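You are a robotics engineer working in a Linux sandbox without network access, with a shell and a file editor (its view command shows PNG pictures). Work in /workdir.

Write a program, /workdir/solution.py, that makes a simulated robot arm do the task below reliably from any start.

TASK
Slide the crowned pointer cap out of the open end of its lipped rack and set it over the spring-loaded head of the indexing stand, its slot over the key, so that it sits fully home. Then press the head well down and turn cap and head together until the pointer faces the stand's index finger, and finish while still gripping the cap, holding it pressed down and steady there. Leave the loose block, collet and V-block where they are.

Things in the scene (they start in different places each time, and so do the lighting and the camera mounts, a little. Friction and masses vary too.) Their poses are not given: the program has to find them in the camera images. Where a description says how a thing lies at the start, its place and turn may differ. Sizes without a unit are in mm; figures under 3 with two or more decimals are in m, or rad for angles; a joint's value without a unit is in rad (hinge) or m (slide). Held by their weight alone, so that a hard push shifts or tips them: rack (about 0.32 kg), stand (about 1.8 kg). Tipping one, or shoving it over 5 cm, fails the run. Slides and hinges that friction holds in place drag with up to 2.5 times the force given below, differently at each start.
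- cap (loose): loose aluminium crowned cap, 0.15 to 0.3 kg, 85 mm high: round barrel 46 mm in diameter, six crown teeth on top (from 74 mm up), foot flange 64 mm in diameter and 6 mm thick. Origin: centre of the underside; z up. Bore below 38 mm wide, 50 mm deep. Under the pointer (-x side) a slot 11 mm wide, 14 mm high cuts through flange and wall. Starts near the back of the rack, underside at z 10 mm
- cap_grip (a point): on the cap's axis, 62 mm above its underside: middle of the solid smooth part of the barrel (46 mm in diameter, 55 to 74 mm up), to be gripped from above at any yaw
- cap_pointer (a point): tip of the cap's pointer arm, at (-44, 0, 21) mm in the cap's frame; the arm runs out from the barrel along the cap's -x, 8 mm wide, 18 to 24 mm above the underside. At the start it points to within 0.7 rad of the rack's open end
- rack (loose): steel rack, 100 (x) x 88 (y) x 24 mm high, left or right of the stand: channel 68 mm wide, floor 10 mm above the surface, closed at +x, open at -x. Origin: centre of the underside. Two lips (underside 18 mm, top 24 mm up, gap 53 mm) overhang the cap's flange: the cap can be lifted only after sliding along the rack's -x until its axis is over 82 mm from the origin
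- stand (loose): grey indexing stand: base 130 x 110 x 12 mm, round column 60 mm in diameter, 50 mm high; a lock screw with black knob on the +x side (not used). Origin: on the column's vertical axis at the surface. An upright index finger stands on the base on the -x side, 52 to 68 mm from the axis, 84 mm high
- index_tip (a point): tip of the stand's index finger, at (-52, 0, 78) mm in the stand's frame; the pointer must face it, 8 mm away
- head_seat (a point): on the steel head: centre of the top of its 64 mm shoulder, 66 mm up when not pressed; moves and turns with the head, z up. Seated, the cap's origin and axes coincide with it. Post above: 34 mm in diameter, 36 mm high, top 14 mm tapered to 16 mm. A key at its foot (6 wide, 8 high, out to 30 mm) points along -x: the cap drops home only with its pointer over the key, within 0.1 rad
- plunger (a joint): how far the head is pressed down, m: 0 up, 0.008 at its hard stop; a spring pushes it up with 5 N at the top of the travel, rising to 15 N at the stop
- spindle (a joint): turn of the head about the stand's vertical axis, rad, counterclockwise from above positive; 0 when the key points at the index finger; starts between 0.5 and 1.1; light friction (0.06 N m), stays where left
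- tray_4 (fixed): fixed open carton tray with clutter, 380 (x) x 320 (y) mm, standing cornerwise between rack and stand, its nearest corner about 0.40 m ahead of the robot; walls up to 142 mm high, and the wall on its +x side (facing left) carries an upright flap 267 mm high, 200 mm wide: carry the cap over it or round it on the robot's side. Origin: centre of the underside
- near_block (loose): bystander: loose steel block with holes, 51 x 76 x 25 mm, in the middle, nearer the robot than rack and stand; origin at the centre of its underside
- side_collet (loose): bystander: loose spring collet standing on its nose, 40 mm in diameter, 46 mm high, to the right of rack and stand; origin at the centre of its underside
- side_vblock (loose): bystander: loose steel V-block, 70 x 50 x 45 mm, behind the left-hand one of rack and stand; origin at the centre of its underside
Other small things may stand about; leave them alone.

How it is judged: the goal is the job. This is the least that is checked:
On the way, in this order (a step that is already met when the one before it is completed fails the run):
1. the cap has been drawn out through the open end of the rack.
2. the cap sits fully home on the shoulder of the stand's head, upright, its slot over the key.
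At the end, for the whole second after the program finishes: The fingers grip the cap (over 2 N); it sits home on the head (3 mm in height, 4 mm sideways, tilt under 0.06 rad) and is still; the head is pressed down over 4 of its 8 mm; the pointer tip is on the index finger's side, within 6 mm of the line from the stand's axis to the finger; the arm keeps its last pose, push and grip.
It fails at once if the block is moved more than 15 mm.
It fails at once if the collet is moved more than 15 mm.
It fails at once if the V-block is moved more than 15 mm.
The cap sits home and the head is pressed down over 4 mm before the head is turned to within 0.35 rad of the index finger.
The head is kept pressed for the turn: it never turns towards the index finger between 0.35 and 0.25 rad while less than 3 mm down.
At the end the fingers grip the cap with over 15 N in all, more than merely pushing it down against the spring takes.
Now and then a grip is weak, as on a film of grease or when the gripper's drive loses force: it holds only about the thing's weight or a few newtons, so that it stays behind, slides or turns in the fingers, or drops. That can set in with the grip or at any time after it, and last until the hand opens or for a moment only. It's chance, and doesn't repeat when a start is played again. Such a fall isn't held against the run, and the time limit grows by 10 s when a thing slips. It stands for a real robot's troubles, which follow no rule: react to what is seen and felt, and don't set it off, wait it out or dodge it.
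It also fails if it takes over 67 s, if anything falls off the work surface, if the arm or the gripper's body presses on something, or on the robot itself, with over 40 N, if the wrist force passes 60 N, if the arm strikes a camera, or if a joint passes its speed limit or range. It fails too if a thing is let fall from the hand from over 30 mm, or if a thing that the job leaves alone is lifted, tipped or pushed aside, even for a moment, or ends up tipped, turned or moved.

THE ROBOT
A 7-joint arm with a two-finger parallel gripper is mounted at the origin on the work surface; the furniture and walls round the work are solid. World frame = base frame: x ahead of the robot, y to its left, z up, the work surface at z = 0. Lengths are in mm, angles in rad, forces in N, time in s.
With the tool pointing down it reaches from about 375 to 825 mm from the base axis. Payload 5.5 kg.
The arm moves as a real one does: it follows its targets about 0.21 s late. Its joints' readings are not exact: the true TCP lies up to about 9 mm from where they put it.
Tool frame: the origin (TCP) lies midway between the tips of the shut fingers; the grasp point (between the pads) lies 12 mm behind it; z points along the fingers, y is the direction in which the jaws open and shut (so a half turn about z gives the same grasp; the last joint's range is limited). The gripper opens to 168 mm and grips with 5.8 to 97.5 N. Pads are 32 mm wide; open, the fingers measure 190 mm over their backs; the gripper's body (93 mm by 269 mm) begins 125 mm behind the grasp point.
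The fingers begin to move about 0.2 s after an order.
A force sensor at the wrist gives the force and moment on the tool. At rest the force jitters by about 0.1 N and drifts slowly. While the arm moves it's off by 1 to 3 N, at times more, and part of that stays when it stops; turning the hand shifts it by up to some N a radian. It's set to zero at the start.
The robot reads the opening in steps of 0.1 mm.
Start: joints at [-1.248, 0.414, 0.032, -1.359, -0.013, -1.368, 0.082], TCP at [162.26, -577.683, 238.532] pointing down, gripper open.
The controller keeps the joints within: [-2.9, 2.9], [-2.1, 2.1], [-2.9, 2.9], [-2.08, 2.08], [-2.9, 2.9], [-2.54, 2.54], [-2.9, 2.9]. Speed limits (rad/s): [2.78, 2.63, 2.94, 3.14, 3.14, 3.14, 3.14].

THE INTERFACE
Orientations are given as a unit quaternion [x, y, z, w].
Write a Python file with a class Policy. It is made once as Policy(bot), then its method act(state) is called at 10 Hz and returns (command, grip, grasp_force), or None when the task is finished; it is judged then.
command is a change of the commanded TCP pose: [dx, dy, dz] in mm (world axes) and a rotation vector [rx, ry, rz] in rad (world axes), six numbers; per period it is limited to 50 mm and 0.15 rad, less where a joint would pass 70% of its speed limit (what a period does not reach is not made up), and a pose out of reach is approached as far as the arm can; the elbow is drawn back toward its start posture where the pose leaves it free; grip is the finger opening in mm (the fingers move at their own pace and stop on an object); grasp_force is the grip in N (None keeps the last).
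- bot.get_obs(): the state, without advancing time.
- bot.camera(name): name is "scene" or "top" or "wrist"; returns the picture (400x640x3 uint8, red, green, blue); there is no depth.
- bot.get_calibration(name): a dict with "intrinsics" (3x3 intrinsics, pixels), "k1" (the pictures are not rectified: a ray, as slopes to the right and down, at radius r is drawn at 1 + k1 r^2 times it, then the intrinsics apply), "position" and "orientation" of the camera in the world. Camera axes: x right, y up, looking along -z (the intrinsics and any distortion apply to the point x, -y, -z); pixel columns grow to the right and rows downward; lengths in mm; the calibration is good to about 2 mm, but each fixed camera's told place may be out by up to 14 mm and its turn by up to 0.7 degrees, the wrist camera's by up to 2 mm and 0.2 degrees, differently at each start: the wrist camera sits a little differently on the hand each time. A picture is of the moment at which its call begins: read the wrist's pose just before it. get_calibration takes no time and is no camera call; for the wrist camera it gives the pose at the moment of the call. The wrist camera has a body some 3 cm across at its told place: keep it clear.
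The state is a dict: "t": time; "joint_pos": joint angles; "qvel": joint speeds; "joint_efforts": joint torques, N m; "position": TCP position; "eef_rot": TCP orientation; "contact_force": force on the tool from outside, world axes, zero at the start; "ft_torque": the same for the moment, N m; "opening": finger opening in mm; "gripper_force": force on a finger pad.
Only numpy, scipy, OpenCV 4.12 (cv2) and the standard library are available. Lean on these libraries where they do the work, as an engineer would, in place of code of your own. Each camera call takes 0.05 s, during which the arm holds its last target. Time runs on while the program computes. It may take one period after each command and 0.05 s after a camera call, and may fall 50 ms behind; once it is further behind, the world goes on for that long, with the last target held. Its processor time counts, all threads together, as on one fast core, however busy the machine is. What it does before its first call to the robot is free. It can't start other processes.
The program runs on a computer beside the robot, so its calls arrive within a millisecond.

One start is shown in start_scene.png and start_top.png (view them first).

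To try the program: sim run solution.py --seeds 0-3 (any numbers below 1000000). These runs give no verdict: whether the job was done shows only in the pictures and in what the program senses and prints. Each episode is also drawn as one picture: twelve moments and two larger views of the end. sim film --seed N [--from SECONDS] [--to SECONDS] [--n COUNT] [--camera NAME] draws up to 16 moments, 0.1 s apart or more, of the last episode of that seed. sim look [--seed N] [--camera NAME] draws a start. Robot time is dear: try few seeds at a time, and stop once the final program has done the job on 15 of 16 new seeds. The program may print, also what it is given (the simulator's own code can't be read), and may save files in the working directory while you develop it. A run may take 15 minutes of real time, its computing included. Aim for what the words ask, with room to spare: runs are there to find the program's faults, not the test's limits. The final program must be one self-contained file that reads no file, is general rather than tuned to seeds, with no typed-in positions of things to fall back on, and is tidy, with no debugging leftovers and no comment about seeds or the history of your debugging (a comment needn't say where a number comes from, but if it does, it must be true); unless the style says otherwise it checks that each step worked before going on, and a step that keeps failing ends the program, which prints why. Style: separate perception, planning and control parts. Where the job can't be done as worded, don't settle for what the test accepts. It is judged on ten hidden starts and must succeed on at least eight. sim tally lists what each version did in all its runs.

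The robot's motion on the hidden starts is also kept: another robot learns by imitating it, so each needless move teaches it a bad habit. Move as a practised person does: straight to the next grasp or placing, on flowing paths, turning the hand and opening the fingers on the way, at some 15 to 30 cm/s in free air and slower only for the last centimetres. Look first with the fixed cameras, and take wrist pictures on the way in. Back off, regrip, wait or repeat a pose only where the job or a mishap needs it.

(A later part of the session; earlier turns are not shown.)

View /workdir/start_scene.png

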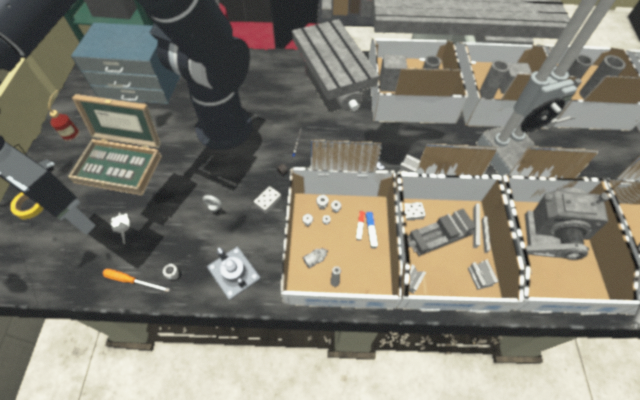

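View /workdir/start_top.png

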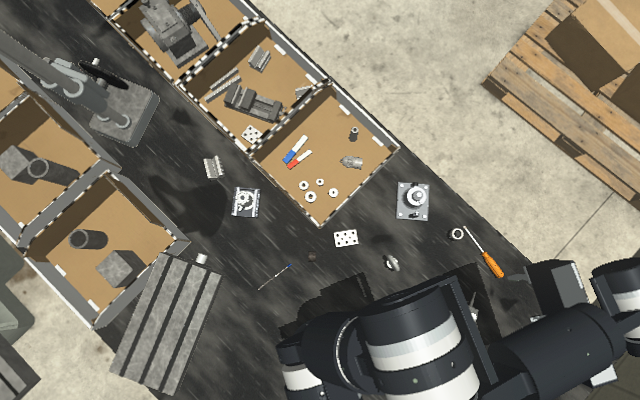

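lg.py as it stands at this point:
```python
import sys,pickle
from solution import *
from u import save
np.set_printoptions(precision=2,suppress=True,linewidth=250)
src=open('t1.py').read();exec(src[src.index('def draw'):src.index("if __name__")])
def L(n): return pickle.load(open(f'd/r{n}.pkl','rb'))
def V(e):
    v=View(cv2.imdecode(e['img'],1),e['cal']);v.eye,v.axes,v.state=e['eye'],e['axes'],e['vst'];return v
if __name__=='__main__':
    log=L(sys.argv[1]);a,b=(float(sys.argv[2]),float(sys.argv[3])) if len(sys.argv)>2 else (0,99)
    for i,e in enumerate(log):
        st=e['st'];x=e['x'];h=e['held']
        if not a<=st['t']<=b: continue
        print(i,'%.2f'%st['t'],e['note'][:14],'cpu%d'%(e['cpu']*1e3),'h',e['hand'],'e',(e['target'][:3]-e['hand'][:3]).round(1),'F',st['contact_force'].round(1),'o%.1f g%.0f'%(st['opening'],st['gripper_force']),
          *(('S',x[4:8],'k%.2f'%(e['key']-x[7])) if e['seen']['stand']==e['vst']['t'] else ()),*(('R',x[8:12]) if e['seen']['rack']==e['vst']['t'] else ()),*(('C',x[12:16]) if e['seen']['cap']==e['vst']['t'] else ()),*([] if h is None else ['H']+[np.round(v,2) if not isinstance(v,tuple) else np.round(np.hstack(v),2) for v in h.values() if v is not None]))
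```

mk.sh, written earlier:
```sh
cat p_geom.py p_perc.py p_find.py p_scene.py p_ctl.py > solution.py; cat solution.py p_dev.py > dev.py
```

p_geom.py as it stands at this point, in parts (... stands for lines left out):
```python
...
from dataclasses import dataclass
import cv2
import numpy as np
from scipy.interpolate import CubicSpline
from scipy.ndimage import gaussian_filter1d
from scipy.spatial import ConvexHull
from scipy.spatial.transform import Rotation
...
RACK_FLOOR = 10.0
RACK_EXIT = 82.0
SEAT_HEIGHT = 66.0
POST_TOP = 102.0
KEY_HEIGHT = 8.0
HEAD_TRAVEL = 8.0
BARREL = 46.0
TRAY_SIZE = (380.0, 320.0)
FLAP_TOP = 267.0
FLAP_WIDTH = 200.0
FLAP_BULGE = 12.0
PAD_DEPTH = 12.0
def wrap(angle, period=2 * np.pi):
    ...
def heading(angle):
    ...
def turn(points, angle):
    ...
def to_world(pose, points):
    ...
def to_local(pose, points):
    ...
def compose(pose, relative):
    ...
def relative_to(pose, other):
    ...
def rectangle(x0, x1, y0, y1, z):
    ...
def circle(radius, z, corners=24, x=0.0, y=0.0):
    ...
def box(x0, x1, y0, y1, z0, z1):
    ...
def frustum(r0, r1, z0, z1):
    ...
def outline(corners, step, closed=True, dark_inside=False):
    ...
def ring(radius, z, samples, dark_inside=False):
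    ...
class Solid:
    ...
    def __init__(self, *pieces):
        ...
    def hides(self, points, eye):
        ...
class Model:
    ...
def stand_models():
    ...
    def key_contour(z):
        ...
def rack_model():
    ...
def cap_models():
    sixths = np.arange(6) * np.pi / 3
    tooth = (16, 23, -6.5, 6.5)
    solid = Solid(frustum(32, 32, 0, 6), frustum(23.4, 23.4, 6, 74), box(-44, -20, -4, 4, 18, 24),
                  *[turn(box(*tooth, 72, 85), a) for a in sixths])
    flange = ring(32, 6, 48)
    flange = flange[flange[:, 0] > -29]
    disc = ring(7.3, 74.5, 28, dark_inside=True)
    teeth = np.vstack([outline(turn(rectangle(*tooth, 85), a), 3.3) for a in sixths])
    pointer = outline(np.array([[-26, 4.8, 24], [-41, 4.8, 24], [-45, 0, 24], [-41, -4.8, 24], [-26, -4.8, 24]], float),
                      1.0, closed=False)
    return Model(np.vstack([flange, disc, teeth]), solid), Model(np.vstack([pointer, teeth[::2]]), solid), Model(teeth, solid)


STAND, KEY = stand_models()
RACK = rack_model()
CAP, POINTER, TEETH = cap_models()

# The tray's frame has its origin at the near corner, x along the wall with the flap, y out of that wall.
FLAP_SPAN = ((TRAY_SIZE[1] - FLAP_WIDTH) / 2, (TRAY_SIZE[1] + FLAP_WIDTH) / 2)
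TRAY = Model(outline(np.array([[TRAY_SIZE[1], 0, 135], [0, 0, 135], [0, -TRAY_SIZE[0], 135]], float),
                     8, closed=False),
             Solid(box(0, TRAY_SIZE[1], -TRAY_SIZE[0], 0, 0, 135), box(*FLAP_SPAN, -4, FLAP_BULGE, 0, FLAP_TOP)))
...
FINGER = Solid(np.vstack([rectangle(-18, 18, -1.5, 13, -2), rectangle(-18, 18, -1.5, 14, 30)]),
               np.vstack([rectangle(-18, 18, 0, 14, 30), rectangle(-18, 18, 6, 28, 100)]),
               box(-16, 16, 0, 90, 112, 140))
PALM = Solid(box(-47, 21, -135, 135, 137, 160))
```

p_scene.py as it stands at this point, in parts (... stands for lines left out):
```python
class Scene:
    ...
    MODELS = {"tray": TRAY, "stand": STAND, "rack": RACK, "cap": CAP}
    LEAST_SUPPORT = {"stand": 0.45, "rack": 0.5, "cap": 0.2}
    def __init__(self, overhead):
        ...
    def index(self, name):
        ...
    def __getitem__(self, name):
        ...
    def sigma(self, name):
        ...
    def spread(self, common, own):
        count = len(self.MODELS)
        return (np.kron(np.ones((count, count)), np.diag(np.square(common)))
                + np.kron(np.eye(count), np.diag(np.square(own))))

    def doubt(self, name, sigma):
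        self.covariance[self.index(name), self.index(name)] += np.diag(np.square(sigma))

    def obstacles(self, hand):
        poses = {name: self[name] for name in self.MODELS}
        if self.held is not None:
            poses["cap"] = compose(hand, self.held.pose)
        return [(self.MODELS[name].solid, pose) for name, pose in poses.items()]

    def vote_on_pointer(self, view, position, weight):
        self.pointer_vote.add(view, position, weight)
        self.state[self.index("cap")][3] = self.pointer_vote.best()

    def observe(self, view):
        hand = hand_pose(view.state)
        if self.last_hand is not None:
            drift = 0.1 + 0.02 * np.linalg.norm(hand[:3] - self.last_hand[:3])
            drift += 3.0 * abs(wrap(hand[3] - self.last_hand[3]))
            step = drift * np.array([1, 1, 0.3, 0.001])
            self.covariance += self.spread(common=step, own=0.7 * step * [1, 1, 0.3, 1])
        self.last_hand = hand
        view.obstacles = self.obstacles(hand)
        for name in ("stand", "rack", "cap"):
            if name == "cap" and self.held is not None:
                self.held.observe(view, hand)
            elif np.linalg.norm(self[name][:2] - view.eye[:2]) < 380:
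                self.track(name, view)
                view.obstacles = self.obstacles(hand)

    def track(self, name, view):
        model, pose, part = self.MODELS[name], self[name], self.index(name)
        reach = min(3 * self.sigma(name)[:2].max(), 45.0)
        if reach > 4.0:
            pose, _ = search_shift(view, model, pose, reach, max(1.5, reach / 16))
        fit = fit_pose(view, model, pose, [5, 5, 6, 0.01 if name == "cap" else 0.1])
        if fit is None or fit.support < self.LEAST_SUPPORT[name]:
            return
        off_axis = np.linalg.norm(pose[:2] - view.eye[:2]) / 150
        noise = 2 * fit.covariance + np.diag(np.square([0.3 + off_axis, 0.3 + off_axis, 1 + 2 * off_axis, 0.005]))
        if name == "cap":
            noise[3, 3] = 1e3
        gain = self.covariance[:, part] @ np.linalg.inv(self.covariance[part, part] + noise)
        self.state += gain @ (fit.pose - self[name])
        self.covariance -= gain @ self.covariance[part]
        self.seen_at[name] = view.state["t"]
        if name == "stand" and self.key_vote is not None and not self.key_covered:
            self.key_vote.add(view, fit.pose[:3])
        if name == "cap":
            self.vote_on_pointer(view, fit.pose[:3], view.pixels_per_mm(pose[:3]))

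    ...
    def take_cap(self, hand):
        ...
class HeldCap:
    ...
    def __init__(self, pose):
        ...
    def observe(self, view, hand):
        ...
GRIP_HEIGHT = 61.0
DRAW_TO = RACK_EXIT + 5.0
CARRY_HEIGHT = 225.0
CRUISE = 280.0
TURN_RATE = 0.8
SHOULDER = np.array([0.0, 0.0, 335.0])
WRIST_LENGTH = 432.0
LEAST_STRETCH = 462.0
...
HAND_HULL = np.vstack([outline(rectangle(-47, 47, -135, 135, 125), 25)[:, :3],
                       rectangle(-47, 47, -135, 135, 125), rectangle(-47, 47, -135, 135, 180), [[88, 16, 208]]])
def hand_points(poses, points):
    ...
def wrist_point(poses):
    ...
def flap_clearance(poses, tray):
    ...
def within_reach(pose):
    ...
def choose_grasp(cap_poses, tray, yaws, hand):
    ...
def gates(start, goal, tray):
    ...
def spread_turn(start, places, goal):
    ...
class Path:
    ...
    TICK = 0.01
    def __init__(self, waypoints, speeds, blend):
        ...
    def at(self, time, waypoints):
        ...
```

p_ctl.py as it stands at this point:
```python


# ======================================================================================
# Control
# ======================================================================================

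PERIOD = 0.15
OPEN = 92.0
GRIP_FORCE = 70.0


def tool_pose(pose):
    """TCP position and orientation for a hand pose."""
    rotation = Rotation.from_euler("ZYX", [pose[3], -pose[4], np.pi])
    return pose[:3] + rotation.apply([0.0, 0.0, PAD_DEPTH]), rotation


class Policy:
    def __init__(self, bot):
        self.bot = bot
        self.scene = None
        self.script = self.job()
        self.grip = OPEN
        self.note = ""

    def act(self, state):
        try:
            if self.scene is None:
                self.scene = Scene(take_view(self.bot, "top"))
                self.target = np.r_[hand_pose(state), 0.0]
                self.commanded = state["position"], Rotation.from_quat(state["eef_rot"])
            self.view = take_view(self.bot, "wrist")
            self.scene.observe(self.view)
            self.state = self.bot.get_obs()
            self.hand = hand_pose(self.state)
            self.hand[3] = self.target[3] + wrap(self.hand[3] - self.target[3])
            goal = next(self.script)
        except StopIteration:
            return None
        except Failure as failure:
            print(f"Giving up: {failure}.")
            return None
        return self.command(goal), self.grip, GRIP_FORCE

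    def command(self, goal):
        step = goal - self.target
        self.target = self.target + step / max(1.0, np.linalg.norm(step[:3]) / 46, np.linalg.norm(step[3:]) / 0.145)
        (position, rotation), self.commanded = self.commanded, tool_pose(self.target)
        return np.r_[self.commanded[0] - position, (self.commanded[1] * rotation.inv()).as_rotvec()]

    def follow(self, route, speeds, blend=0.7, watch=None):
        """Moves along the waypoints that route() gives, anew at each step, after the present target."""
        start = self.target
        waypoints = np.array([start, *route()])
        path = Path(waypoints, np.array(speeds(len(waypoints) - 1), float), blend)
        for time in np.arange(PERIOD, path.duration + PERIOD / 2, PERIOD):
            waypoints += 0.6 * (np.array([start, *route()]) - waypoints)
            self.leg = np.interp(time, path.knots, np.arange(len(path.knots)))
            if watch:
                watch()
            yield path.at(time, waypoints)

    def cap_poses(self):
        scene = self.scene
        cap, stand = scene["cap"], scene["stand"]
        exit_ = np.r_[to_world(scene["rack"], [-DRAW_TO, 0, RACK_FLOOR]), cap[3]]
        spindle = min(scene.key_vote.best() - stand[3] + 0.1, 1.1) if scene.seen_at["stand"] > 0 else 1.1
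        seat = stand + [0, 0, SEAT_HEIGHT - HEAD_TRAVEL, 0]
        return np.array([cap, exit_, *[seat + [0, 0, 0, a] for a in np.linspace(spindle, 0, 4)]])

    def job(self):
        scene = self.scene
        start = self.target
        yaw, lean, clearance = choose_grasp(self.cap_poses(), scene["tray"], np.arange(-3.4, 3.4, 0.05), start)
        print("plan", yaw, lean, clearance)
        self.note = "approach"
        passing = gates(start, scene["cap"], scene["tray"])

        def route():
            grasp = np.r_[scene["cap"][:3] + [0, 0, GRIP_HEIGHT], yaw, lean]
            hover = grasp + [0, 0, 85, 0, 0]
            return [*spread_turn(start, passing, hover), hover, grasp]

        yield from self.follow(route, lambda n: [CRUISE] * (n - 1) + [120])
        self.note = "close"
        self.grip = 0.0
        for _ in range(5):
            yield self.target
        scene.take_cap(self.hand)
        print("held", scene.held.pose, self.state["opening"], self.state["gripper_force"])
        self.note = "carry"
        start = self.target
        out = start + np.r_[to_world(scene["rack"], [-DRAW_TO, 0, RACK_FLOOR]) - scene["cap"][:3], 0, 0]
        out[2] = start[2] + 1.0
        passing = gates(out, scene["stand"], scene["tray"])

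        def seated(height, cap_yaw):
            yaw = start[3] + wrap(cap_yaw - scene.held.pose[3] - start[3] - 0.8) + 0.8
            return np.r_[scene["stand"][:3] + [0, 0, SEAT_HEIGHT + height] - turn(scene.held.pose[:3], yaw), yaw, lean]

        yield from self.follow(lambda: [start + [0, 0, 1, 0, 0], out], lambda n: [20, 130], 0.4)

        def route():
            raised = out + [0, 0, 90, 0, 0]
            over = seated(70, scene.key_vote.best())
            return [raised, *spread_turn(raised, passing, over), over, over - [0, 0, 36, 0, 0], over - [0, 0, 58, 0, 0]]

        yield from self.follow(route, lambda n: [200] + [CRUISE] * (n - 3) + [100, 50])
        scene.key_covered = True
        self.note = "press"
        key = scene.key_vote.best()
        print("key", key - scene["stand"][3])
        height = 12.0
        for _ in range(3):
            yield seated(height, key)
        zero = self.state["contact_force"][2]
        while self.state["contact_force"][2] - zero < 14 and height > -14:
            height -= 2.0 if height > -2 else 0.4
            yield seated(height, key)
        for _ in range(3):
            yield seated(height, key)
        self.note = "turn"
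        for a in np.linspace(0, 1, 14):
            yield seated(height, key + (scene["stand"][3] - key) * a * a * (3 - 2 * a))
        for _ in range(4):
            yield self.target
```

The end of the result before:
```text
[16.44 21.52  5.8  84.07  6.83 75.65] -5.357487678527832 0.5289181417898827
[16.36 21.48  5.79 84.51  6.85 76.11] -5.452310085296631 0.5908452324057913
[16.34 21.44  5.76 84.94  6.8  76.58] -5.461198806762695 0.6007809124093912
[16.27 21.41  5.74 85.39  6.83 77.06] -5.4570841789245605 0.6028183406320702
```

```bash
cd /workdir; python3 - <<'E'
s=open('p_geom.py').read()
s=s.replace("tooth = (16, 23, -6.5, 6.5)","tooth = (16.3, 21.5, -5.8, 5.8)").replace("ring(7.3, 74.5,","ring(6.9, 76,").replace("outline(turn(rectangle(*tooth, 85), a), 3.3)","outline(turn(rectangle(*tooth, 85), a), 2.9)")
a=s.index("    return Model(np.vstack([flange, disc");b=s.index("\n",a)
s=s[:a]+"    return [Model(np.vstack(edges), solid) for edges in ([flange, disc, teeth], [pointer, teeth[::2]], [teeth], [disc])]"+s[b:]
s=s.replace("CAP, POINTER, TEETH =","CAP, POINTER, TEETH, DISC =")
open('p_geom.py','w').write(s)

s=open('p_scene.py').read()
a=s.index('        if name == "stand" and self.key_vote is not None');b=s.index("# =====")
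s=s[:a]+'''        if name == "stand" and np.linalg.norm(self.cap_pose(view.state)[:3] - pose[:3] - [0, 0, SEAT_HEIGHT]) > 45:
            self.key_vote.add(view, fit.pose[:3])
        if name == "cap":
            self.vote_on_pointer(view, fit.pose[:3], view.pixels_per_mm(pose[:3]))

    def cap_pose(self, state):
        if self.held is None:
            return self["cap"]
        pose = compose(hand_pose(state), self.held.pose)
        return np.r_[pose[:3], self["stand"][3] + wrap(pose[3] - self["stand"][3])]

    def take_cap(self, state):
        self.held = HeldCap(relative_to(hand_pose(state), self["cap"]))

    def put_cap(self, pose, yaw_range):
        """Takes up tracking the cap as a loose thing again, from the given pose."""
        self.held = None
        part = self.index("cap")
        self.state[part] = pose
        self.covariance[part] = self.covariance[:, part] = 0.0
        self.doubt("cap", [3.0, 3.0, 0.5, 0.1])
        self.pointer_vote = AngleVote(POINTER, pose[3] + np.arange(-yaw_range, yaw_range, 0.03), 20.0)


class HeldCap:
    """The cap's pose in the hand, followed by the dark disc and the teeth of its crown."""

    def __init__(self, pose):
        self.pose = pose
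        self.gripped_at = None
        self.sliding = False
        self.unseen = 0

    def slide(self):
        """How far it has moved in the fingers since it was gripped."""
        return 0.0 if self.gripped_at is None else np.linalg.norm(self.pose[:3] - self.gripped_at[:3])

    def observe(self, view, hand):
        expected = compose(hand, self.pose)
        start, score = search_shift(view, DISC, expected, 14.0, 0.7)
        self.unseen = 0 if score > 0.3 else self.unseen + 1
        if self.unseen:
            return
        moved = self.gripped_at is not None and np.linalg.norm(start[:2] - expected[:2]) > 1.1
        vote = AngleVote(TEETH, expected[3] + np.arange(-12, 13) * 0.04, 10.0)
        if moved or self.sliding:
            ray = to_world(start, DISC.edges[:, :3].mean(0)) - view.eye
            starts = [start + np.r_[ray * rise / ray[2], 0.0] for rise in np.arange(-18.0, 19.0, 6.0)]
            for place in starts:
                vote.add(view, place[:3])
            fits = [fit_pose(view, CAP, np.r_[place[:3], vote.best()], [3, 3, 4, 0.1]) for place in starts]
            fit = max(filter(None, fits), key=lambda fit: fit.support, default=None)
        else:
            vote.add(view, start[:3])
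            fit = fit_pose(view, CAP, np.r_[start[:3], vote.best()], [2, 2, 0.01, 0.1], reaches=(2.0, 2.0))
        self.dbg = None if fit is None else (relative_to(hand, fit.pose), fit.support, score)
        if fit is None or fit.support < 0.25:
            return
        change = relative_to(hand, fit.pose) - self.pose
        if moved or self.sliding or self.gripped_at is None:
            self.pose = self.pose + change * [1, 1, 1, 0.5]
        else:
            self.pose = self.pose + change * [0.05, 0.05, 0, 0.5 if abs(change[3]) > 0.08 else 0.15]
        self.sliding = moved
        if self.gripped_at is None:
            self.gripped_at = self.pose


'''+s[b:]
s=s.replace('''    def obstacles(self, hand):
        poses = {name: self[name] for name in self.MODELS}
        if self.held is not None:
            poses["cap"] = compose(hand, self.held.pose)
''','''    def obstacles(self, state):
        poses = {name: self[name] for name in self.MODELS} | {"cap": self.cap_pose(state)}
''').replace("self.obstacles(hand)","self.obstacles(view.state)")
open('p_scene.py','w').write(s)
E
cat > p_ctl.py <<'E'


# ======================================================================================
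# Control
# ======================================================================================

PERIOD = 0.15  # one command and one wrist picture
OPEN = 88.0
GRIP_FORCE = 70.0
CAP_WEIGHT = 2.2
SPRING_PRELOAD = 4.0  # as felt at the wrist: the head's own weight takes a little of it
SPRING_RATE = 1.25
PRESS_DEPTH = 6.0
TRIES = 5


class Mishap(Exception):
    """A step went wrong in a way that a fresh grip may mend."""


def tool_pose(pose):
    """TCP position and orientation for a hand pose."""
    rotation = Rotation.from_euler("ZYX", [pose[3], -pose[4], np.pi])
    return pose[:3] + rotation.apply([0.0, 0.0, PAD_DEPTH]), rotation


def raised(pose, height):
    return pose + [0, 0, height, 0, 0]


class Policy:
    """Runs the job as a script of steps, each yielding the hand's next target pose."""

    def __init__(self, bot):
        self.bot = bot
        self.script = self.job()
        self.scene = self.view = self.state = self.hand = self.target = self.commanded = None
        self.grip = OPEN
        self.forces = []
        self.free_force = 0.0
        self.home = False

    def act(self, state):
        try:
            if self.scene is None:
                self.scene = Scene(take_view(self.bot, "top"))
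                self.target = np.r_[hand_pose(state), 0.0]
                self.commanded = state["position"], Rotation.from_quat(state["eef_rot"])
            self.sense()
            return self.command(next(self.script)), self.grip, GRIP_FORCE
        except StopIteration:
            return None
        except Failure as failure:
            print(f"Giving up: {failure}.")
            return None

    def sense(self):
        self.view = take_view(self.bot, "wrist")
        self.scene.observe(self.view)
        self.state = self.bot.get_obs()
        self.forces.append(self.state["contact_force"])
        self.hand = np.r_[hand_pose(self.state), self.target[4]]
        self.hand[3] = self.target[3] + wrap(self.hand[3] - self.target[3])

    def command(self, goal):
        step = goal - self.target
        self.target = self.target + step / max(1.0, np.linalg.norm(step[:3]) / 46, np.linalg.norm(step[3:]) / 0.145)
        (position, rotation), self.commanded = self.commanded, tool_pose(self.target)
        return np.r_[self.commanded[0] - position, (self.commanded[1] * rotation.inv()).as_rotvec()]

    # ---- Moving and watching ----

    def follow(self, route, blend, until=lambda: False):
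        """Flows through the (pose, speed) waypoints that route() gives, corrected anew at each step.

        Returns True if until() cut the move short.
        """
        start = self.target
        poses, speeds = zip(*route())
        waypoints = np.array([start, *poses])
        path = Path(waypoints, np.array(speeds), blend)
        for time in np.arange(PERIOD, path.duration + PERIOD / 2, PERIOD):
            if until():
                return True
            if np.linalg.norm(self.forces[-1] - np.median(self.forces[-8:], axis=0)) > 30:
                raise Mishap("the hand ran into something")
            waypoints += 0.6 * (np.array([start, *[pose for pose, _ in route()]]) - waypoints)
            yield path.at(time, waypoints)
        return False

    def wait(self, steps):
        for _ in range(steps):
            yield self.target

    def cap(self):
        return self.scene.cap_pose(self.state)

    def cap_height(self):
        """Of the cap's underside above the shoulder of the head at rest."""
        return self.cap()[2] - self.scene["stand"][2] - SEAT_HEIGHT

    def in_rack(self):
        x, y, z = to_local(self.scene["rack"], self.cap()[:3])
        return -RACK_EXIT < x < 50 and abs(y) < 20 and z < 25

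    def on_stand(self):
        return np.linalg.norm(self.cap()[:2] - self.scene["stand"][:2]) < 10 and self.cap_height() < 20

    def push(self):
        return self.forces[-1][2] - self.free_force

    def check_held(self, slide_limit=np.inf):
        if self.state["opening"] < BARREL - 8 or self.scene.held.unseen > 1:
            raise Mishap("the cap has left the fingers")
        if self.scene.held.slide() > slide_limit:
            raise Mishap("the cap slides in the fingers")

    def hand_for(self, cap):
        """The hand pose that puts the held cap at the given pose."""
        held = self.scene.held.pose
        yaw = self.target[3] + cap[3] - self.cap()[3] + self.hand[3] - self.target[3]
        return np.r_[cap[:3] - turn(held[:3], yaw), yaw, self.target[4]]

    def hand_over_seat(self, height, cap_yaw):
        return self.hand_for(np.r_[self.scene["stand"][:3] + [0, 0, SEAT_HEIGHT + height], cap_yaw])

    # ---- The job ----

    def job(self):
        for _ in range(TRIES):
            try:
                yield from self.pick()
                if self.in_rack():
                    yield from self.draw_out()
                if not self.home:
                    yield from self.seat()
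                yield from self.press()
                yield from self.turn_to_index()
                return
            except Mishap as mishap:
                print(f"{self.state['t']:.1f} s: {mishap}.")
                yield from self.let_go()
        raise Failure("too many mishaps")

    def cap_route(self):
        """The poses that the cap has yet to go through where room or reach may be short."""
        scene = self.scene
        cap, stand = self.cap(), scene["stand"]
        cap[3] = stand[3] + wrap(cap[3] - stand[3])
        poses = [cap]
        if self.in_rack():
            poses.append(np.r_[to_world(scene["rack"], [-DRAW_TO, 0, RACK_FLOOR]), cap[3]])
        if self.home:
            spindle = cap[3] - stand[3]
        else:
            spindle = scene.key_vote.best() - stand[3] if scene.seen_at["stand"] > 0 else 1.1
        return np.array(poses + [stand + [0, 0, SEAT_HEIGHT - PRESS_DEPTH, a] for a in np.linspace(spindle, 0, 4)])

    def pick(self):
        scene, start = self.scene, self.target
        yaw, lean, clearance = choose_grasp(self.cap_route(), scene["tray"], np.arange(-3.4, 3.4, 0.05), start)
        print("plan", np.round([yaw, lean, clearance], 2))
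        passing = gates(start, scene["cap"], scene["tray"])
        astride = np.linalg.norm(start[:2] - scene["cap"][:2]) < 15

        def route():
            grasp = np.r_[scene["cap"][:3] + [0, 0, GRIP_HEIGHT], yaw, lean]
            if astride:
                return [(grasp, 120.0)]
            hover = within_reach(raised(grasp, 85))
            return [(pose, CRUISE) for pose in (*spread_turn(start, passing, hover), hover)] + [(grasp, 130.0)]

        yield from self.follow(route, 0.3 if astride else 0.7)
        if self.state["t"] - scene.seen_at["cap"] > 1.0:
            raise Mishap("the cap is not where it was thought to be")
        self.grip = 0.0
        yield from self.wait(2)
        self.free_force = self.forces[-1][2] - CAP_WEIGHT
        for _ in range(6):
            yield self.target
            if self.state["gripper_force"] > GRIP_FORCE / 2:
                break
        if abs(self.state["opening"] - BARREL) > 4:
            raise Mishap("the fingers did not close on the barrel")
        scene.take_cap(self.state)

    def draw_out(self):
        """Draws the cap along the channel, afloat between the floor and the lips."""
        scene, level = self.scene, self.hand[2]

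        def along(x, lift):
            pose = self.hand_for(np.r_[to_world(scene["rack"], [x, 0, 0]), self.cap()[3]])
            return np.r_[pose[:2], level + lift, start[3:]]

        def watch():
            scene.doubt("rack", [2.5, 2.5, 0.0, 0.02])
            self.check_held(7.0)

        # The arm sags a little as it sets off, and then recovers.
        start = self.target
        x = to_local(scene["rack"], self.cap()[:3])[0]
        yield from self.follow(lambda: [(along(x, 1.4), 15.0), (along(x + 0.2 * (-DRAW_TO - x), 1.4), 110.0),
                                        (along(x + 0.45 * (-DRAW_TO - x), 0.0), 110.0), (along(-DRAW_TO, 0.0), 110.0)],
                               0.35, watch)
        for _ in range(12):
            watch()
            if not self.in_rack():
                return
            yield along(-DRAW_TO, 0.0)
        raise Mishap("the cap does not come out of the rack")

    def seat(self):
        """Carries the cap to the stand and lowers it over the key, trying beside that if it comes to rest on top."""
        scene, start = self.scene, self.target
        passing = gates(start, scene["stand"], scene["tray"])
        carrying = not self.on_stand()

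        def on_key():
            self.check_held()
            if self.cap_height() > KEY_HEIGHT + 4 or not self.on_stand():
                self.free_force = np.median(self.forces[-4:], axis=0)[2]
                return False
            return self.push() > SPRING_PRELOAD - 1

        for offset in (0.0, 0.14, -0.14, 0.28, -0.28):
            def route():
                key = scene.key_vote.best() + offset
                lowering = [(self.hand_over_seat(KEY_HEIGHT + 5, key), 90.0), (self.hand_over_seat(-4, key), 16.0)]
                if not carrying:
                    clear = np.r_[start[:2], lowering[0][0][2], start[3:]]
                    return [(clear, 40.0), (raised(clear, 3), 15.0), (raised(lowering[0][0], 3), 40.0), *lowering]
                lifted, over = raised(start, 90), within_reach(self.hand_over_seat(75, key))
                way = [(pose, CRUISE) for pose in (*spread_turn(lifted, passing, over), over)]
                return [(lifted, 220.0), *way, *lowering]

            yield from self.follow(route, 0.7 if carrying else 0.3, on_key)
            if self.cap_height() + self.head_depth() < KEY_HEIGHT / 2 + 0.5 or self.push() < SPRING_PRELOAD - 1:
                return
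            print(f"{self.state['t']:.1f} s: the cap rests on the key.")
            yield raised(self.hand, 2.0)
            start, carrying = self.target, False
        raise Mishap("the cap does not go home")

    def head_depth(self):
        """How far the head is down, going by the push of its spring."""
        return np.clip((self.push() - SPRING_PRELOAD) / SPRING_RATE, 0.0, HEAD_TRAVEL)

    def press(self):
        """Presses the head most of the way down, short of its hard stop."""
        yaw = self.cap()[3] + self.target[3] - self.hand[3]
        height = self.cap_height() + self.target[2] - self.hand[2]
        for _ in range(25):
            self.check_held()
            if self.push() > SPRING_PRELOAD - 1 and self.cap_height() + self.head_depth() < KEY_HEIGHT / 2:
                self.home = True
            if self.home and abs(self.head_depth() - PRESS_DEPTH) < 0.6 and abs(self.target[2] - self.hand[2]) < 1.2:
                return
            lowest = self.cap_height() + self.head_depth() - PRESS_DEPTH - 0.4
            if lowest < -PRESS_DEPTH - 4.5:
                raise Mishap("the fingers slide down the cap")
            height += np.clip(0.6 * (lowest - height), -2.4, 1.5)
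            yield self.hand_over_seat(height, yaw)
        raise Mishap("the head does not go down")

    def turn_to_index(self):
        """Turns the pressed cap about the stand's axis until its pointer faces the index finger."""
        scene, level = self.scene, self.target[2]
        slid = scene.held.slide()

        def pressed_pose():
            nonlocal level
            self.check_held(slid + 4.0)
            if self.head_depth() < 3.5:
                raise Mishap("the head has come up")
            if self.push() > 25:
                level += 0.4
            level += np.clip(0.15 * (self.head_depth() - PRESS_DEPTH), -0.2, 0.3)
            pose = self.hand_over_seat(0.0, scene["stand"][3])
            return np.r_[pose[:2], level, pose[3:]]

        path = Path(np.array([self.target, pressed_pose()]), np.array([CRUISE]), 0.5)
        start_yaw = self.target[3]
        for time in np.arange(PERIOD, path.duration + PERIOD, PERIOD):
            pose = pressed_pose()
            yaw = path.at(time, np.array([start_yaw, pose[3]]))
            pose[:2] += (turn(scene.held.pose[:3], pose[3]) - turn(scene.held.pose[:3], yaw))[:2]
            yield np.r_[pose[:3], yaw, pose[4]]
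        steady = 0
        for _ in range(20):
            pose = pressed_pose()
            pointing = abs(self.cap()[3] - scene["stand"][3]) < 0.04
            pressed = 4.8 < self.head_depth() < 7.4
            steady = steady + 1 if pointing and pressed and self.state["gripper_force"] > 25 else 0
            if steady == 3:
                return
            yield self.target if steady else pose
        raise Mishap("the cap does not stay at the index")

    def let_go(self):
        """Stops, lets the head come up, opens the fingers and finds the cap again."""
        scene = self.scene
        stop = self.hand.copy()
        if self.home:
            stop[2] += self.head_depth()
        yield stop
        self.grip = OPEN
        yield from self.wait(3)
        pose = self.cap()
        if self.home:
            pose[:3] = scene["stand"][:3] + [0, 0, SEAT_HEIGHT]
        scene.put_cap(pose, 0.45)
        yield from self.wait(1)
        if scene.seen_at["cap"] < self.view.state["t"]:
            raise Failure("the cap is lost")
E
sh mk.sh; sim run dev.py --seeds 1-2
```

```text
seed 1: ran (14.7 s, 0.25 s of it while the program computed)
  peaks (forces smoothed over 0.04 s; joint_speed as a share of its limit): {'wrist_N': 11.48, 'joint_speed': 0.34}
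  printed:
    plan [-1.25  0.15 13.22]
    log d/r33070.pkl
seed 2: ran (16.22 s, 0.27 s of it while the program computed)
  peaks (forces smoothed over 0.04 s; joint_speed as a share of its limit): {'wrist_N': 13.35, 'joint_speed': 0.4}
  printed:
    plan [-1.3   0.   36.88]
    log d/r32398.pkl
seed 1 drawn, picture: /workdir/pics/film_17_1.png
seed 2 drawn, picture: /workdir/pics/film_17_2.png
2 run
```

```bash
cd /workdir; python3 lg.py 33070 1 6.5 | cut -c1-260;python3 lg.py 33070 9 16 | cut -c1-260
```

```bash
cd /workdir;  python3 lg.py 32398 1 19| cut -c1-250
```

```text
5 1.03 pick/follow cpu5 h [ 212.97 -538.48  238.06   -1.29    0.03] e [ 66.7  54.7 -18. ] F [-1.8 -1.8  2.1] o88.2 g0
6 1.18 pick/follow cpu5 h [ 242.9  -514.16  230.94   -1.29    0.05] e [ 66.6  54.2 -18.4] F [-2.4 -1.  -0.5] o88.1 g0
7 1.33 pick/follow cpu10 h [ 272.63 -489.56  223.25   -1.29    0.06] e [ 75.1  51.3 -19.5] F [ 0.4 -0.3  1.5] o88.0 g0 R [ 546.14 -302.97    0.      0.23]
8 1.48 pick/follow cpu9 h [ 304.01 -465.83  215.61   -1.28    0.07] e [ 76.3  47.8 -19.4] F [-0.8  0.8  1.3] o88.0 g0 R [ 546.85 -303.35    0.2     0.23]
9 1.63 pick/follow cpu9 h [ 339.48 -443.94  207.87   -1.28    0.09] e [ 75.   48.8 -19.6] F [-1.6  1.3 -1.5] o88.0 g0 R [ 547.33 -303.34    0.46    0.24]
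10 1.78 pick/follow cpu19 h [ 373.71 -423.35  202.26   -1.28    0.1 ] e [ 77.8  52.9 -22.4] F [-2.2  0.6  1.9] o88.0 g0 R [ 547.89 -303.63    0.87    0.24] C [ 548.35 -303.1    10.87    0.  ]
11 1.93 pick/follow cpu14 h [ 407.84 -401.23  194.6    -1.27    0.11] e [ 75.8  52.6 -22.1] F [0.6 0.7 0.2] o88.0 g0 R [ 548.48 -303.57    1.24    0.24] C [ 548.82 -303.09   11.25    0.  ]
12 2.08 pick/follow cpu14 h [ 442.89 -376.98  185.81   -1.27    0.12] e [ 73.1  50.7 -21.8] F [1.4 1.3 0.9] o88.0 g0 R [ 549.24 -303.31    1.39    0.24] C [ 549.44 -302.94   11.4     0.  ]
13 2.23 pick/follow cpu8 h [ 473.91 -353.09  176.37   -1.26    0.14] e [ 66.1  43.6 -25.1] F [ 1.7  1.  -0.5] o88.0 g0 R [ 550.18 -302.86    0.97    0.24]
14 2.38 pick/follow cpu9 h [ 505.99 -331.71  167.98   -1.26    0.15] e [ 42.9  28.4 -33.3] F [0.4 1.2 2. ] o88.0 g0 R [ 550.76 -302.68    0.79    0.24]
15 2.53 pick/follow cpu15 h [ 530.79 -314.03  155.63   -1.25    0.15] e [ 19.4  12.  -40. ] F [0.1 2.3 1.6] o88.0 g0 R [ 550.97 -302.47    0.63    0.24] C [ 550.39 -301.64   10.69    0.01]
16 2.68 pick/follow cpu12 h [ 546.33 -304.33  139.98   -1.25    0.15] e [  4.1   2.6 -41.9] F [0.9 0.6 2. ] o88.0 g0 R [ 551.13 -302.24    0.86    0.24] C [ 550.56 -301.52   10.97    0.01]
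17 2.83 pick/follow cpu12 h [ 551.41 -302.68  121.31   -1.25    0.15] e [ -0.9   1.2 -38.7] F [0.8 0.6 1.5] o88.0 g0 R [ 551.15 -302.03    1.03    0.24] C [ 550.63 -301.39   11.17    0.01]
18 2.98 pick/follow cpu13 h [ 549.74 -303.08  102.31   -1.25    0.15] e [  0.8   1.7 -28.1] F [-0.9  0.5  0.3] o88.0 g0 R [ 551.07 -301.88    0.94    0.24] C [ 550.61 -301.3    11.11    0.01]
19 3.13 pick/follow cpu12 h [ 549.97 -302.32   86.88   -1.25    0.15] e [  0.6   1.1 -14.7] F [-0.7  0.8  0.7] o88.0 g0 R [ 551.09 -301.73    0.91    0.24] C [ 550.62 -301.17   11.16    0.01]
20 3.28 pick/follow cpu12 h [ 550.13 -301.93   77.44   -1.25    0.15] e [ 0.5  0.8 -5.3] F [ 0.3  1.1 -0.3] o88.0 g0 R [ 551.11 -301.61    0.82    0.24] C [ 550.66 -301.09   11.13    0.01]
21 3.43 pick/wait cpu13 h [ 550.55 -302.57   74.38   -1.25    0.15] e [ 0.1  1.4 -2.3] F [0.3 0.7 0.8] o88.0 g0 R [ 551.07 -301.55    0.7     0.24] C [ 550.63 -301.05   11.02    0.01]
22 3.58 pick/wait cpu14 h [ 550.43 -302.04   73.41   -1.25    0.15] e [ 0.2  0.9 -1.3] F [0.1 0.8 0.1] o88.0 g0 R [ 551.05 -301.5     0.75    0.24] C [ 550.62 -301.02   11.07    0.01]
23 3.73 pick cpu13 h [ 549.6  -301.37   72.49   -1.25    0.15] e [ 1.   0.2 -0.4] F [0.3 0.8 0.1] o74.5 g0 R [ 551.05 -301.49    0.67    0.24] C [ 550.63 -301.02   11.04    0.01]
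59 9.13 seat/follow cpu15 h [551.69 334.43 185.7   -0.33   0.15] e [  3.    1.8 -29.9] F [ 0.1  4.4 -1.4] o45.3 g70 S [555.58 337.6    2.58  -0.08] k0.99 H [  0.43   1.67 -60.73   1.25] [  0.49   1.7  -60.73   1.26] 0 [  0.31   1.74 -60.73   1.27   0.46   0.65
60 9.28 seat/follow cpu15 h [555.32 337.54 174.15  -0.33   0.15] e [ -0.7  -1.4 -28.3] F [ 2.   4.  -0.5] o45.3 g70 S [555.46 337.59   2.5   -0.08] k0.99 H [  0.43   1.67 -60.73   1.25] [  0.49   1.7  -60.73   1.26] 0 [  0.35   1.66 -60.73   1.26   0.5    0.65
61 9.43 seat/follow cpu13 h [554.84 335.83 160.13  -0.33   0.15] e [ -0.4   0.4 -19.9] F [ 0.9  3.6 -1.4] o45.3 g70 S [555.33 337.63   2.42  -0.08] k1.00 H [  0.42   1.67 -60.73   1.25] [  0.49   1.7  -60.73   1.26] 0 [  0.28   1.73 -60.73   1.24   0.49   0.65
62 9.58 seat/follow cpu13 h [554.73 335.7  149.3   -0.33   0.15] e [ -0.4   0.5 -12. ] F [ 0.9  4.5 -0.9] o45.3 g70 S [555.2  337.63   2.34  -0.08] k1.00 H [  0.42   1.68 -60.73   1.25] [  0.49   1.7  -60.73   1.26] 0 [  0.3    1.81 -60.73   1.25   0.53   0.65
63 9.73 seat/follow cpu13 h [555.3  335.27 142.9   -0.33   0.15] e [-1.1  0.9 -8.1] F [ 1.8  3.3 -1.5] o45.3 g70 S [555.11 337.67   2.27  -0.08] k1.00 H [  0.41   1.68 -60.73   1.25] [  0.49   1.7  -60.73   1.26] 0 [  0.23   1.72 -60.73   1.27   0.52   0.65]
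64 9.88 seat/follow cpu12 h [554.98 335.63 139.17  -0.34   0.15] e [-0.8  0.6 -6.8] F [ 1.1  3.4 -1.6] o45.3 g70 S [555.05 337.68   2.22  -0.08] k1.00 H [  0.4    1.69 -60.73   1.25] [  0.49   1.7  -60.73   1.26] 0 [  0.26   1.84 -60.73   1.26   0.45   0.65]
65 10.03 seat/follow cpu12 h [554.68 335.86 136.33  -0.34   0.15] e [-0.6  0.4 -6.4] F [ 1.4  3.4 -1.7] o45.3 g70 S [554.99 337.71   2.17  -0.08] k1.00 H [  0.39   1.69 -60.73   1.25] [  0.49   1.7  -60.73   1.26] 0 [  0.27   1.78 -60.73   1.25   0.53   0.65]
66 10.18 seat/follow cpu13 h [554.42 335.92 133.6   -0.34   0.15] e [-0.4  0.3 -6. ] F [ 1.3  3.8 -0.9] o45.3 g70 S [554.95 337.69   2.1   -0.08] k1.00 H [  0.39   1.69 -60.73   1.25] [  0.49   1.7  -60.73   1.26] 0 [  0.27   1.71 -60.73   1.25   0.51   0.66]
67 10.33 seat/follow cpu14 h [554.23 335.94 131.01  -0.34   0.15] e [-0.2  0.3 -5.2] F [ 1.5  3.2 -1.6] o45.3 g70 S [554.92 337.71   2.05  -0.08] k1.00 H [  0.38   1.69 -60.73   1.25] [  0.49   1.7  -60.73   1.26] 0 [  0.29   1.73 -60.73   1.26   0.53   0.66]
68 10.48 seat/follow cpu15 h [554.11 335.92 128.63  -0.34   0.15] e [-0.1  0.3 -3.7] F [ 1.7  3.4 -1.5] o45.3 g70 S [554.89 337.72   2.02  -0.08] k1.00 H [  0.38   1.7  -60.73   1.26] [  0.49   1.7  -60.73   1.26] 0 [  0.27   1.75 -60.73   1.26   0.52   0.66]
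69 10.63 press cpu12 h [554.12 335.92 126.88  -0.34   0.15] e [-0.2  0.3 -4.4] F [1.7 3.9 2.7] o45.3 g70 S [554.84 337.72   1.97  -0.08] k1.00 H [  0.37   1.71 -60.73   1.26] [  0.49   1.7  -60.73   1.26] 0 [  0.27   1.85 -60.73   1.25   0.49   0.66]
70 10.78 press cpu11 h [553.95 335.8  125.48  -0.34   0.15] e [-0.1  0.4 -4.1] F [1.9 4.6 4.9] o45.3 g70 S [554.81 337.72   1.94  -0.08] k1.00 H [  0.37   1.71 -60.73   1.26] [  0.49   1.7  -60.73   1.26] 0 [  0.26   1.74 -60.73   1.26   0.52   0.66]
71 10.93 press cpu11 h [553.94 335.81 123.63  -0.34   0.15] e [-0.1  0.4 -2.5] F [2.3 4.6 7.5] o45.3 g70 S [554.79 337.74   1.9   -0.08] k1.00 H [  0.36   1.71 -60.73   1.26] [  0.49   1.7  -60.73   1.26] 0 [  0.26   1.69 -60.73   1.25   0.51   0.66]
72 11.08 press cpu11 h [553.75 335.64 122.15  -0.34   0.15] e [ 0.1  0.6 -1.1] F [2.2 4.8 9.4] o45.3 g70 S [554.78 337.75   1.85  -0.08] k1.00 H [  0.36   1.71 -60.73   1.26] [  0.49   1.7  -60.73   1.26] 0 [  0.29   1.71 -60.73   1.26   0.51   0.66]
73 11.23 turn_to_index cpu12 h [553.28 335.23 121.26  -0.34   0.15] e [ 0.6  1.  -0.3] F [ 2.7  4.9 10.2] o45.3 g70 S [554.75 337.75   1.82  -0.08] k1.00 H [  0.35   1.71 -60.73   1.26] [  0.49   1.7  -60.73   1.26] 0 [  0.27   1.77 -60.73   1.25   0.53   0.66
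74 11.38 turn_to_index cpu11 h [552.98 334.95 120.88  -0.34   0.15] e [0.8 1.4 0.1] F [ 2.4  4.4 10.5] o45.3 g70 S [554.74 337.75   1.78  -0.08] k1.00 H [  0.35   1.72 -60.73   1.25] [  0.49   1.7  -60.73   1.26] 0 [  0.33   1.81 -60.73   1.25   0.55   0.67]
75 11.53 turn_to_index cpu12 h [553.28 335.2  120.81  -0.35   0.15] e [0.3 1.2 0.2] F [-0.3  1.1 10.6] o45.3 g70 S [554.73 337.76   1.75  -0.08] k1.00 H [  0.35   1.72 -60.73   1.25] [  0.49   1.7  -60.73   1.26] 0 [  0.3    1.83 -60.73   1.25   0.57   0.66]
76 11.68 turn_to_index cpu12 h [554.21 336.11 120.97  -0.4    0.15] e [-0.8  0.5  0. ] F [0.2 2.2 9.9] o45.3 g70 S [554.73 337.76   1.73  -0.08] k1.00 H [  0.34   1.72 -60.73   1.26] [  0.49   1.7  -60.73   1.26] 0 [  0.28   1.7  -60.73   1.26   0.5    0.66]
77 11.83 turn_to_index cpu11 h [554.31 336.44 121.11  -0.48   0.15] e [-0.9  0.3 -0. ] F [ 1.4  2.8 11.2] o45.3 g70 S [554.79 337.8    1.72  -0.08] k1.00 H [  0.34   1.72 -60.73   1.25] [  0.49   1.7  -60.73   1.26] 0 [  0.3    1.66 -60.73   1.24   0.56   0.66
78 11.98 turn_to_index cpu11 h [554.93 336.3  121.16  -0.59   0.15] e [-1.5  0.7 -0.1] F [ 5.4 -0.6  9.9] o45.3 g70 S [554.91 337.85   1.71  -0.08] k1.00 H [  0.34   1.71 -60.73   1.25] [  0.49   1.7  -60.73   1.26] 0 [  0.31   1.67 -60.73   1.25   0.52   0.65
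79 12.13 turn_to_index cpu12 h [555.06 336.38 121.07  -0.71   0.15] e [-1.5  0.8 -0.2] F [ 5.7 -0.1  9.3] o45.3 g70 S [555.21 337.9    1.69  -0.08] k1.00 H [  0.34   1.71 -60.73   1.25] [  0.49   1.7  -60.73   1.26] 0 [  0.25   1.68 -60.73   1.24   0.49   0.64
80 12.28 turn_to_index cpu12 h [555.2  336.4  121.02  -0.83   0.15] e [-1.4  1.  -0.2] F [ 5.3 -1.4  9.5] o45.3 g70 S [555.51 337.9    1.68  -0.08] k1.00 H [  0.33   1.71 -60.73   1.25] [  0.49   1.7  -60.73   1.26] 0 [  0.23   1.61 -60.73   1.23   0.47   0.65
81 12.43 turn_to_index cpu11 h [555.28 336.35 120.9   -0.94   0.15] e [-1.1  1.2 -0.1] F [ 5.1 -3.  10.3] o45.3 g70 S [555.85 337.85   1.64  -0.08] k1.00 H [  0.32   1.7  -60.73   1.24] [  0.49   1.7  -60.73   1.26] 0 [  0.2    1.63 -60.73   1.22   0.47   0.65
82 12.58 turn_to_index cpu11 h [555.4  336.43 120.7   -1.06   0.15] e [-1.   1.2  0.1] F [ 4.2 -1.8 10.1] o45.3 g70 S [556.15 337.8    1.6   -0.08] k1.00 H [  0.32   1.69 -60.73   1.24] [  0.49   1.7  -60.73   1.26] 0 [  0.23   1.48 -60.73   1.22   0.45   0.64
83 12.73 turn_to_index cpu12 h [555.64 336.45 120.47  -1.17   0.15] e [-0.9  1.1  0.4] F [ 2.9 -3.4 11.3] o45.3 g70 S [556.43 337.7    1.56  -0.08] k1.00 H [  0.31   1.69 -60.73   1.24] [  0.49   1.7  -60.73   1.26] 0 [  0.18   1.55 -60.73   1.22   0.46   0.63
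84 12.88 turn_to_index cpu11 h [555.91 336.39 120.24  -1.25   0.15] e [-0.9  1.   0.7] F [ 1.8 -2.8 10.8] o45.3 g70 S [556.7  337.54   1.53  -0.08] k1.00 H [  0.31   1.68 -60.73   1.24] [  0.49   1.7  -60.73   1.26] 0 [  0.23   1.53 -60.73   1.22   0.44   0.63
85 13.03 turn_to_index cpu10 h [555.99 336.47 120.12  -1.3    0.15] e [-1.   0.9  0.8] F [ 1.3 -3.6 11.3] o45.3 g70 S [556.87 337.43   1.5   -0.08] k1.00 H [  0.31   1.67 -60.73   1.23] [  0.49   1.7  -60.73   1.26] 0 [  0.25   1.5  -60.73   1.22   0.43   0.63
86 13.18 turn_to_index cpu12 h [555.95 336.5  120.51  -1.31   0.15] e [-1.   0.9  0.4] F [ 1.9 -3.3 10.5] o45.3 g70 S [556.96 337.34   1.46  -0.08] k1.00 H [  0.3    1.66 -60.73   1.23] [  0.49   1.7  -60.73   1.26] 0 [  0.23   1.49 -60.73   1.22   0.47   0.63
87 13.33  cpu11 h [555.86 336.42 120.6   -1.31   0.15] e [-0.9  1.   0.3] F [ 2.4 -3.  10.4] o45.3 g70 S [557.03 337.29   1.43  -0.08] k1.00 H [  0.3    1.65 -60.73   1.24] [  0.49   1.7  -60.73   1.26] 0 [  0.3    1.43 -60.73   1.27   0.44   0.64]
Traceback (most recent call last):
  File "/workdir/lg.py", line 15, in <module>
    *(('S',x[4:8],'k%.2f'%(e['key']-x[7])) if e['seen']['stand']==e['vst']['t'] else ()),*(('R',x[8:12]) if e['seen']['rack']==e['vst']['t'] else ()),*(('C',x[12:16]) if e['seen']['cap']==e['vst']['t'] else ()),*([] if h is None else ['H']+[np.round(v,2) if not isinstance(v,tuple) else np.round(np.hstack(v),2) for v in h.values() if v is not None]))
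                                                                                                                                                                                                                                                 ~~~~~~~~^^^^^
numpy._core._exceptions._UFuncOutputCastingError: Cannot cast ufunc 'multiply' output from dtype('float64') to dtype('bool') with casting rule 'same_kind'
```

```text
5 1.04 pick/follow cpu5 h [ 185.03 -517.87  247.91   -1.3     0.  ] e [31.5 83.6 -4.8] F [-1.1 -1.8  1.3] o88.2 g0
6 1.19 pick/follow cpu5 h [ 199.85 -480.45  246.99   -1.3     0.  ] e [30.5 82.6 -5.6] F [-2.  -2.6  1.1] o88.1 g0
7 1.34 pick/follow cpu6 h [ 214.56 -442.04  245.42   -1.3     0.  ] e [31.5 85.8 -6.1] F [ 0.1 -1.9 -1.7] o88.0 g0
8 1.49 pick/follow cpu11 h [ 226.99 -404.97  243.59   -1.3     0.  ] e [32.9 85.2 -6. ] F [ 0.8 -2.3 -0.9] o88.0 g0 S [ 465.08 -241.52   -0.34   -0.44] k0.97
9 1.64 pick/follow cpu9 h [ 241.76 -365.33  241.51   -1.3     0.  ] e [32.9 84.6 -5.8] F [ 0.7 -0.9 -0.5] o88.0 g0 S [ 465.35 -242.2     0.74   -0.44] k0.96
10 1.79 pick/follow cpu9 h [ 256.46 -327.66  239.78   -1.3     0.  ] e [34.  88.6 -6.1] F [-0.6 -1.3 -0.6] o88.0 g0 S [ 465.65 -241.95    0.97   -0.44] k0.97
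11 1.94 pick/follow cpu10 h [ 271.3  -289.01  237.68   -1.3     0.  ] e [33.  86.3 -5.7] F [-2.7 -1.3 -0.4] o88.0 g0 S [ 466.23 -241.7     1.21   -0.44] k0.97
12 2.09 pick/follow cpu11 h [ 286.86 -248.92  235.76   -1.3     0.  ] e [32.2 85.3 -5.7] F [ 0.8 -0.4 -0.2] o88.0 g0 S [ 467.01 -241.44    1.57   -0.44] k0.97
13 2.24 pick/follow cpu11 h [ 301.37 -211.29  234.02   -1.3     0.  ] e [33.5 89.3 -5.9] F [-1.2 -0.9  0.5] o88.0 g0 S [ 467.97 -241.09    1.83   -0.44] k0.96
14 2.39 pick/follow cpu11 h [ 316.24 -172.82  232.05   -1.3     0.  ] e [31.7 90.1 -5.6] F [-2.3 -0.8  0.2] o88.0 g0 S [ 468.98 -240.54    2.08   -0.44] k0.96
15 2.54 pick/follow cpu11 h [ 331.62 -132.55  230.16   -1.3     0.  ] e [24.5 89.8 -4.8] F [-0.1 -1.   1.1] o88.0 g0 S [ 469.94 -239.78    2.31   -0.44] k0.96
16 2.69 pick/follow cpu10 h [344.84 -92.84 228.42  -1.3    0.  ] e [13.8 88.1 -3.4] F [-0.8 -1.5 -1.1] o88.0 g0 S [ 471.56 -239.41    2.46   -0.44] k0.95
17 2.84 pick/follow cpu11 h [353.71 -53.22 227.1   -1.3    0.  ] e [ 6.1 89.3 -2.7] F [ 0.1 -0.7 -1.4] o88.0 g0 S [ 471.62 -238.48    2.66   -0.44] k0.96
18 2.99 pick/follow cpu11 h [357.94 -14.42 226.5   -1.3    0.  ] e [ 7.1 90.1 -5.5] F [ 0.7 -2.1  0.4] o88.0 g0 S [ 471.77 -237.62    2.79   -0.44] k0.96
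19 3.14 pick/follow cpu10 h [360.64  25.36 226.24  -1.3    0.  ] e [ 16.5  91.  -12.8] F [-0.2 -2.2  1.1] o88.0 g0 S [ 471.95 -236.94    2.73   -0.44] k0.96
20 3.29 pick/follow cpu8 h [363.9   65.01 222.88  -1.3    0.  ] e [ 27.8  88.7 -18.5] F [-0.5 -2.8 -0.7] o88.0 g0
21 3.44 pick/follow cpu9 h [374.26 104.93 216.63  -1.3    0.  ] e [ 32.3  86.  -21.6] F [-1.2 -0.   1.6] o88.0 g0
22 3.59 pick/follow cpu9 h [387.69 142.33 208.22  -1.3    0.  ] e [ 32.8  83.3 -21.9] F [-0.6 -1.2  0.6] o88.0 g0
23 3.74 pick/follow cpu8 h [402.06 179.06 199.23  -1.3    0.  ] e [ 33.4  83.8 -22.2] F [-0.4 -2.1 -0.1] o88.0 g0
24 3.89 pick/follow cpu10 h [416.38 214.53 190.56  -1.3    0.  ] e [ 32.5  84.4 -23.3] F [-0.9 -0.4  0.9] o88.0 g0 R [453.81 340.99   2.81  -0.2 ]
25 4.04 pick/follow cpu16 h [431.14 251.08 181.66  -1.3    0.  ] e [ 26.2  75.9 -27.7] F [ 2.2 -1.8 -1.1] o88.0 g0 R [453.71 342.15   2.83  -0.19] C [460.24 339.13  12.83  -0.32]
26 4.19 pick/follow cpu15 h [444.4  286.86 171.45  -1.3    0.  ] e [ 16.   50.8 -34. ] F [-0.5  0.6  1.2] o88.0 g0 R [453.58 342.07   2.88  -0.19] C [460.29 339.35  12.89  -0.32]
27 4.34 pick/follow cpu14 h [452.79 316.43 158.09  -1.3    0.  ] e [  7.7  22.8 -39.6] F [1.2 0.6 0.6] o88.0 g0 R [453.42 342.4    2.72  -0.2 ] C [460.22 339.49  12.76  -0.32]
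28 4.49 pick/follow cpu12 h [456.36 333.35 141.84  -1.3    0.  ] e [  3.8   6.  -42.5] F [-1.4  2.2  1.7] o88.0 g0 R [453.08 342.41   2.29  -0.2 ] C [459.95 339.46  12.37  -0.32]
29 4.64 pick/follow cpu12 h [461.41 338.29 124.57  -1.3    0.  ] e [ -1.5   1.1 -41.1] F [ 1.  -0.1  1.9] o88.0 g0 R [452.86 342.41   1.93  -0.2 ] C [459.68 339.37  12.05  -0.32]
30 4.79 pick/follow cpu13 h [461.25 338.75 105.03  -1.3    0.  ] e [ -1.7   0.6 -30.1] F [ 0.9  0.7 -0.3] o88.0 g0 R [452.56 342.4    1.59  -0.2 ] C [459.33 339.37  11.76  -0.32]
31 4.94 pick/follow cpu14 h [459.91 338.58  88.26  -1.3    0.  ] e [ -0.6   0.8 -15.4] F [ 0.1 -0.4 -0.8] o88.0 g0 R [452.32 342.51   1.39  -0.2 ] C [459.14 339.45  11.63  -0.32]
32 5.09 pick/follow cpu13 h [459.67 338.65  78.46  -1.3    0.  ] e [-0.5  0.8 -5.8] F [ 0.1 -0.5 -1.5] o88.0 g0 R [452.17 342.62   1.2   -0.2 ] C [459.03 339.53  11.51  -0.32]
33 5.24 pick/wait cpu14 h [460.09 338.21  74.8   -1.3    0.  ] e [-1.   1.3 -2.2] F [ 0.3  0.  -0.1] o88.0 g0 R [452.12 342.67   1.14  -0.2 ] C [459.01 339.56  11.53  -0.31]
34 5.39 pick/wait cpu12 h [458.1  337.49  72.9   -1.3    0.  ] e [ 1.   2.  -0.3] F [-0.6  0.4 -0.5] o88.0 g0 R [452.06 342.66   1.16  -0.2 ] C [458.97 339.56  11.6   -0.31]
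35 5.54 pick cpu12 h [458.35 338.1   72.81  -1.3    0.  ] e [ 0.8  1.4 -0.2] F [-0.6 -0.   0.2] o74.5 g0 R [452.02 342.69   1.15  -0.2 ] C [458.95 339.55  11.68  -0.31]
Traceback (most recent call last):
  File "/workdir/lg.py", line 15, in <module>
    *(('S',x[4:8],'k%.2f'%(e['key']-x[7])) if e['seen']['stand']==e['vst']['t'] else ()),*(('R',x[8:12]) if e['seen']['rack']==e['vst']['t'] else ()),*(('C',x[12:16]) if e['seen']['cap']==e['vst']['t'] else ()),*([] if h is None else ['H']+[np.round(v,2) if not isinstance(v,tuple) else np.round(np.hstack(v),2) for v in h.values() if v is not None]))
                                                                                                                                                                                                                                                 ~~~~~~~~^^^^^
numpy._core._exceptions._UFuncOutputCastingError: Cannot cast ufunc 'multiply' output from dtype('float64') to dtype('bool') with casting rule 'same_kind'
```

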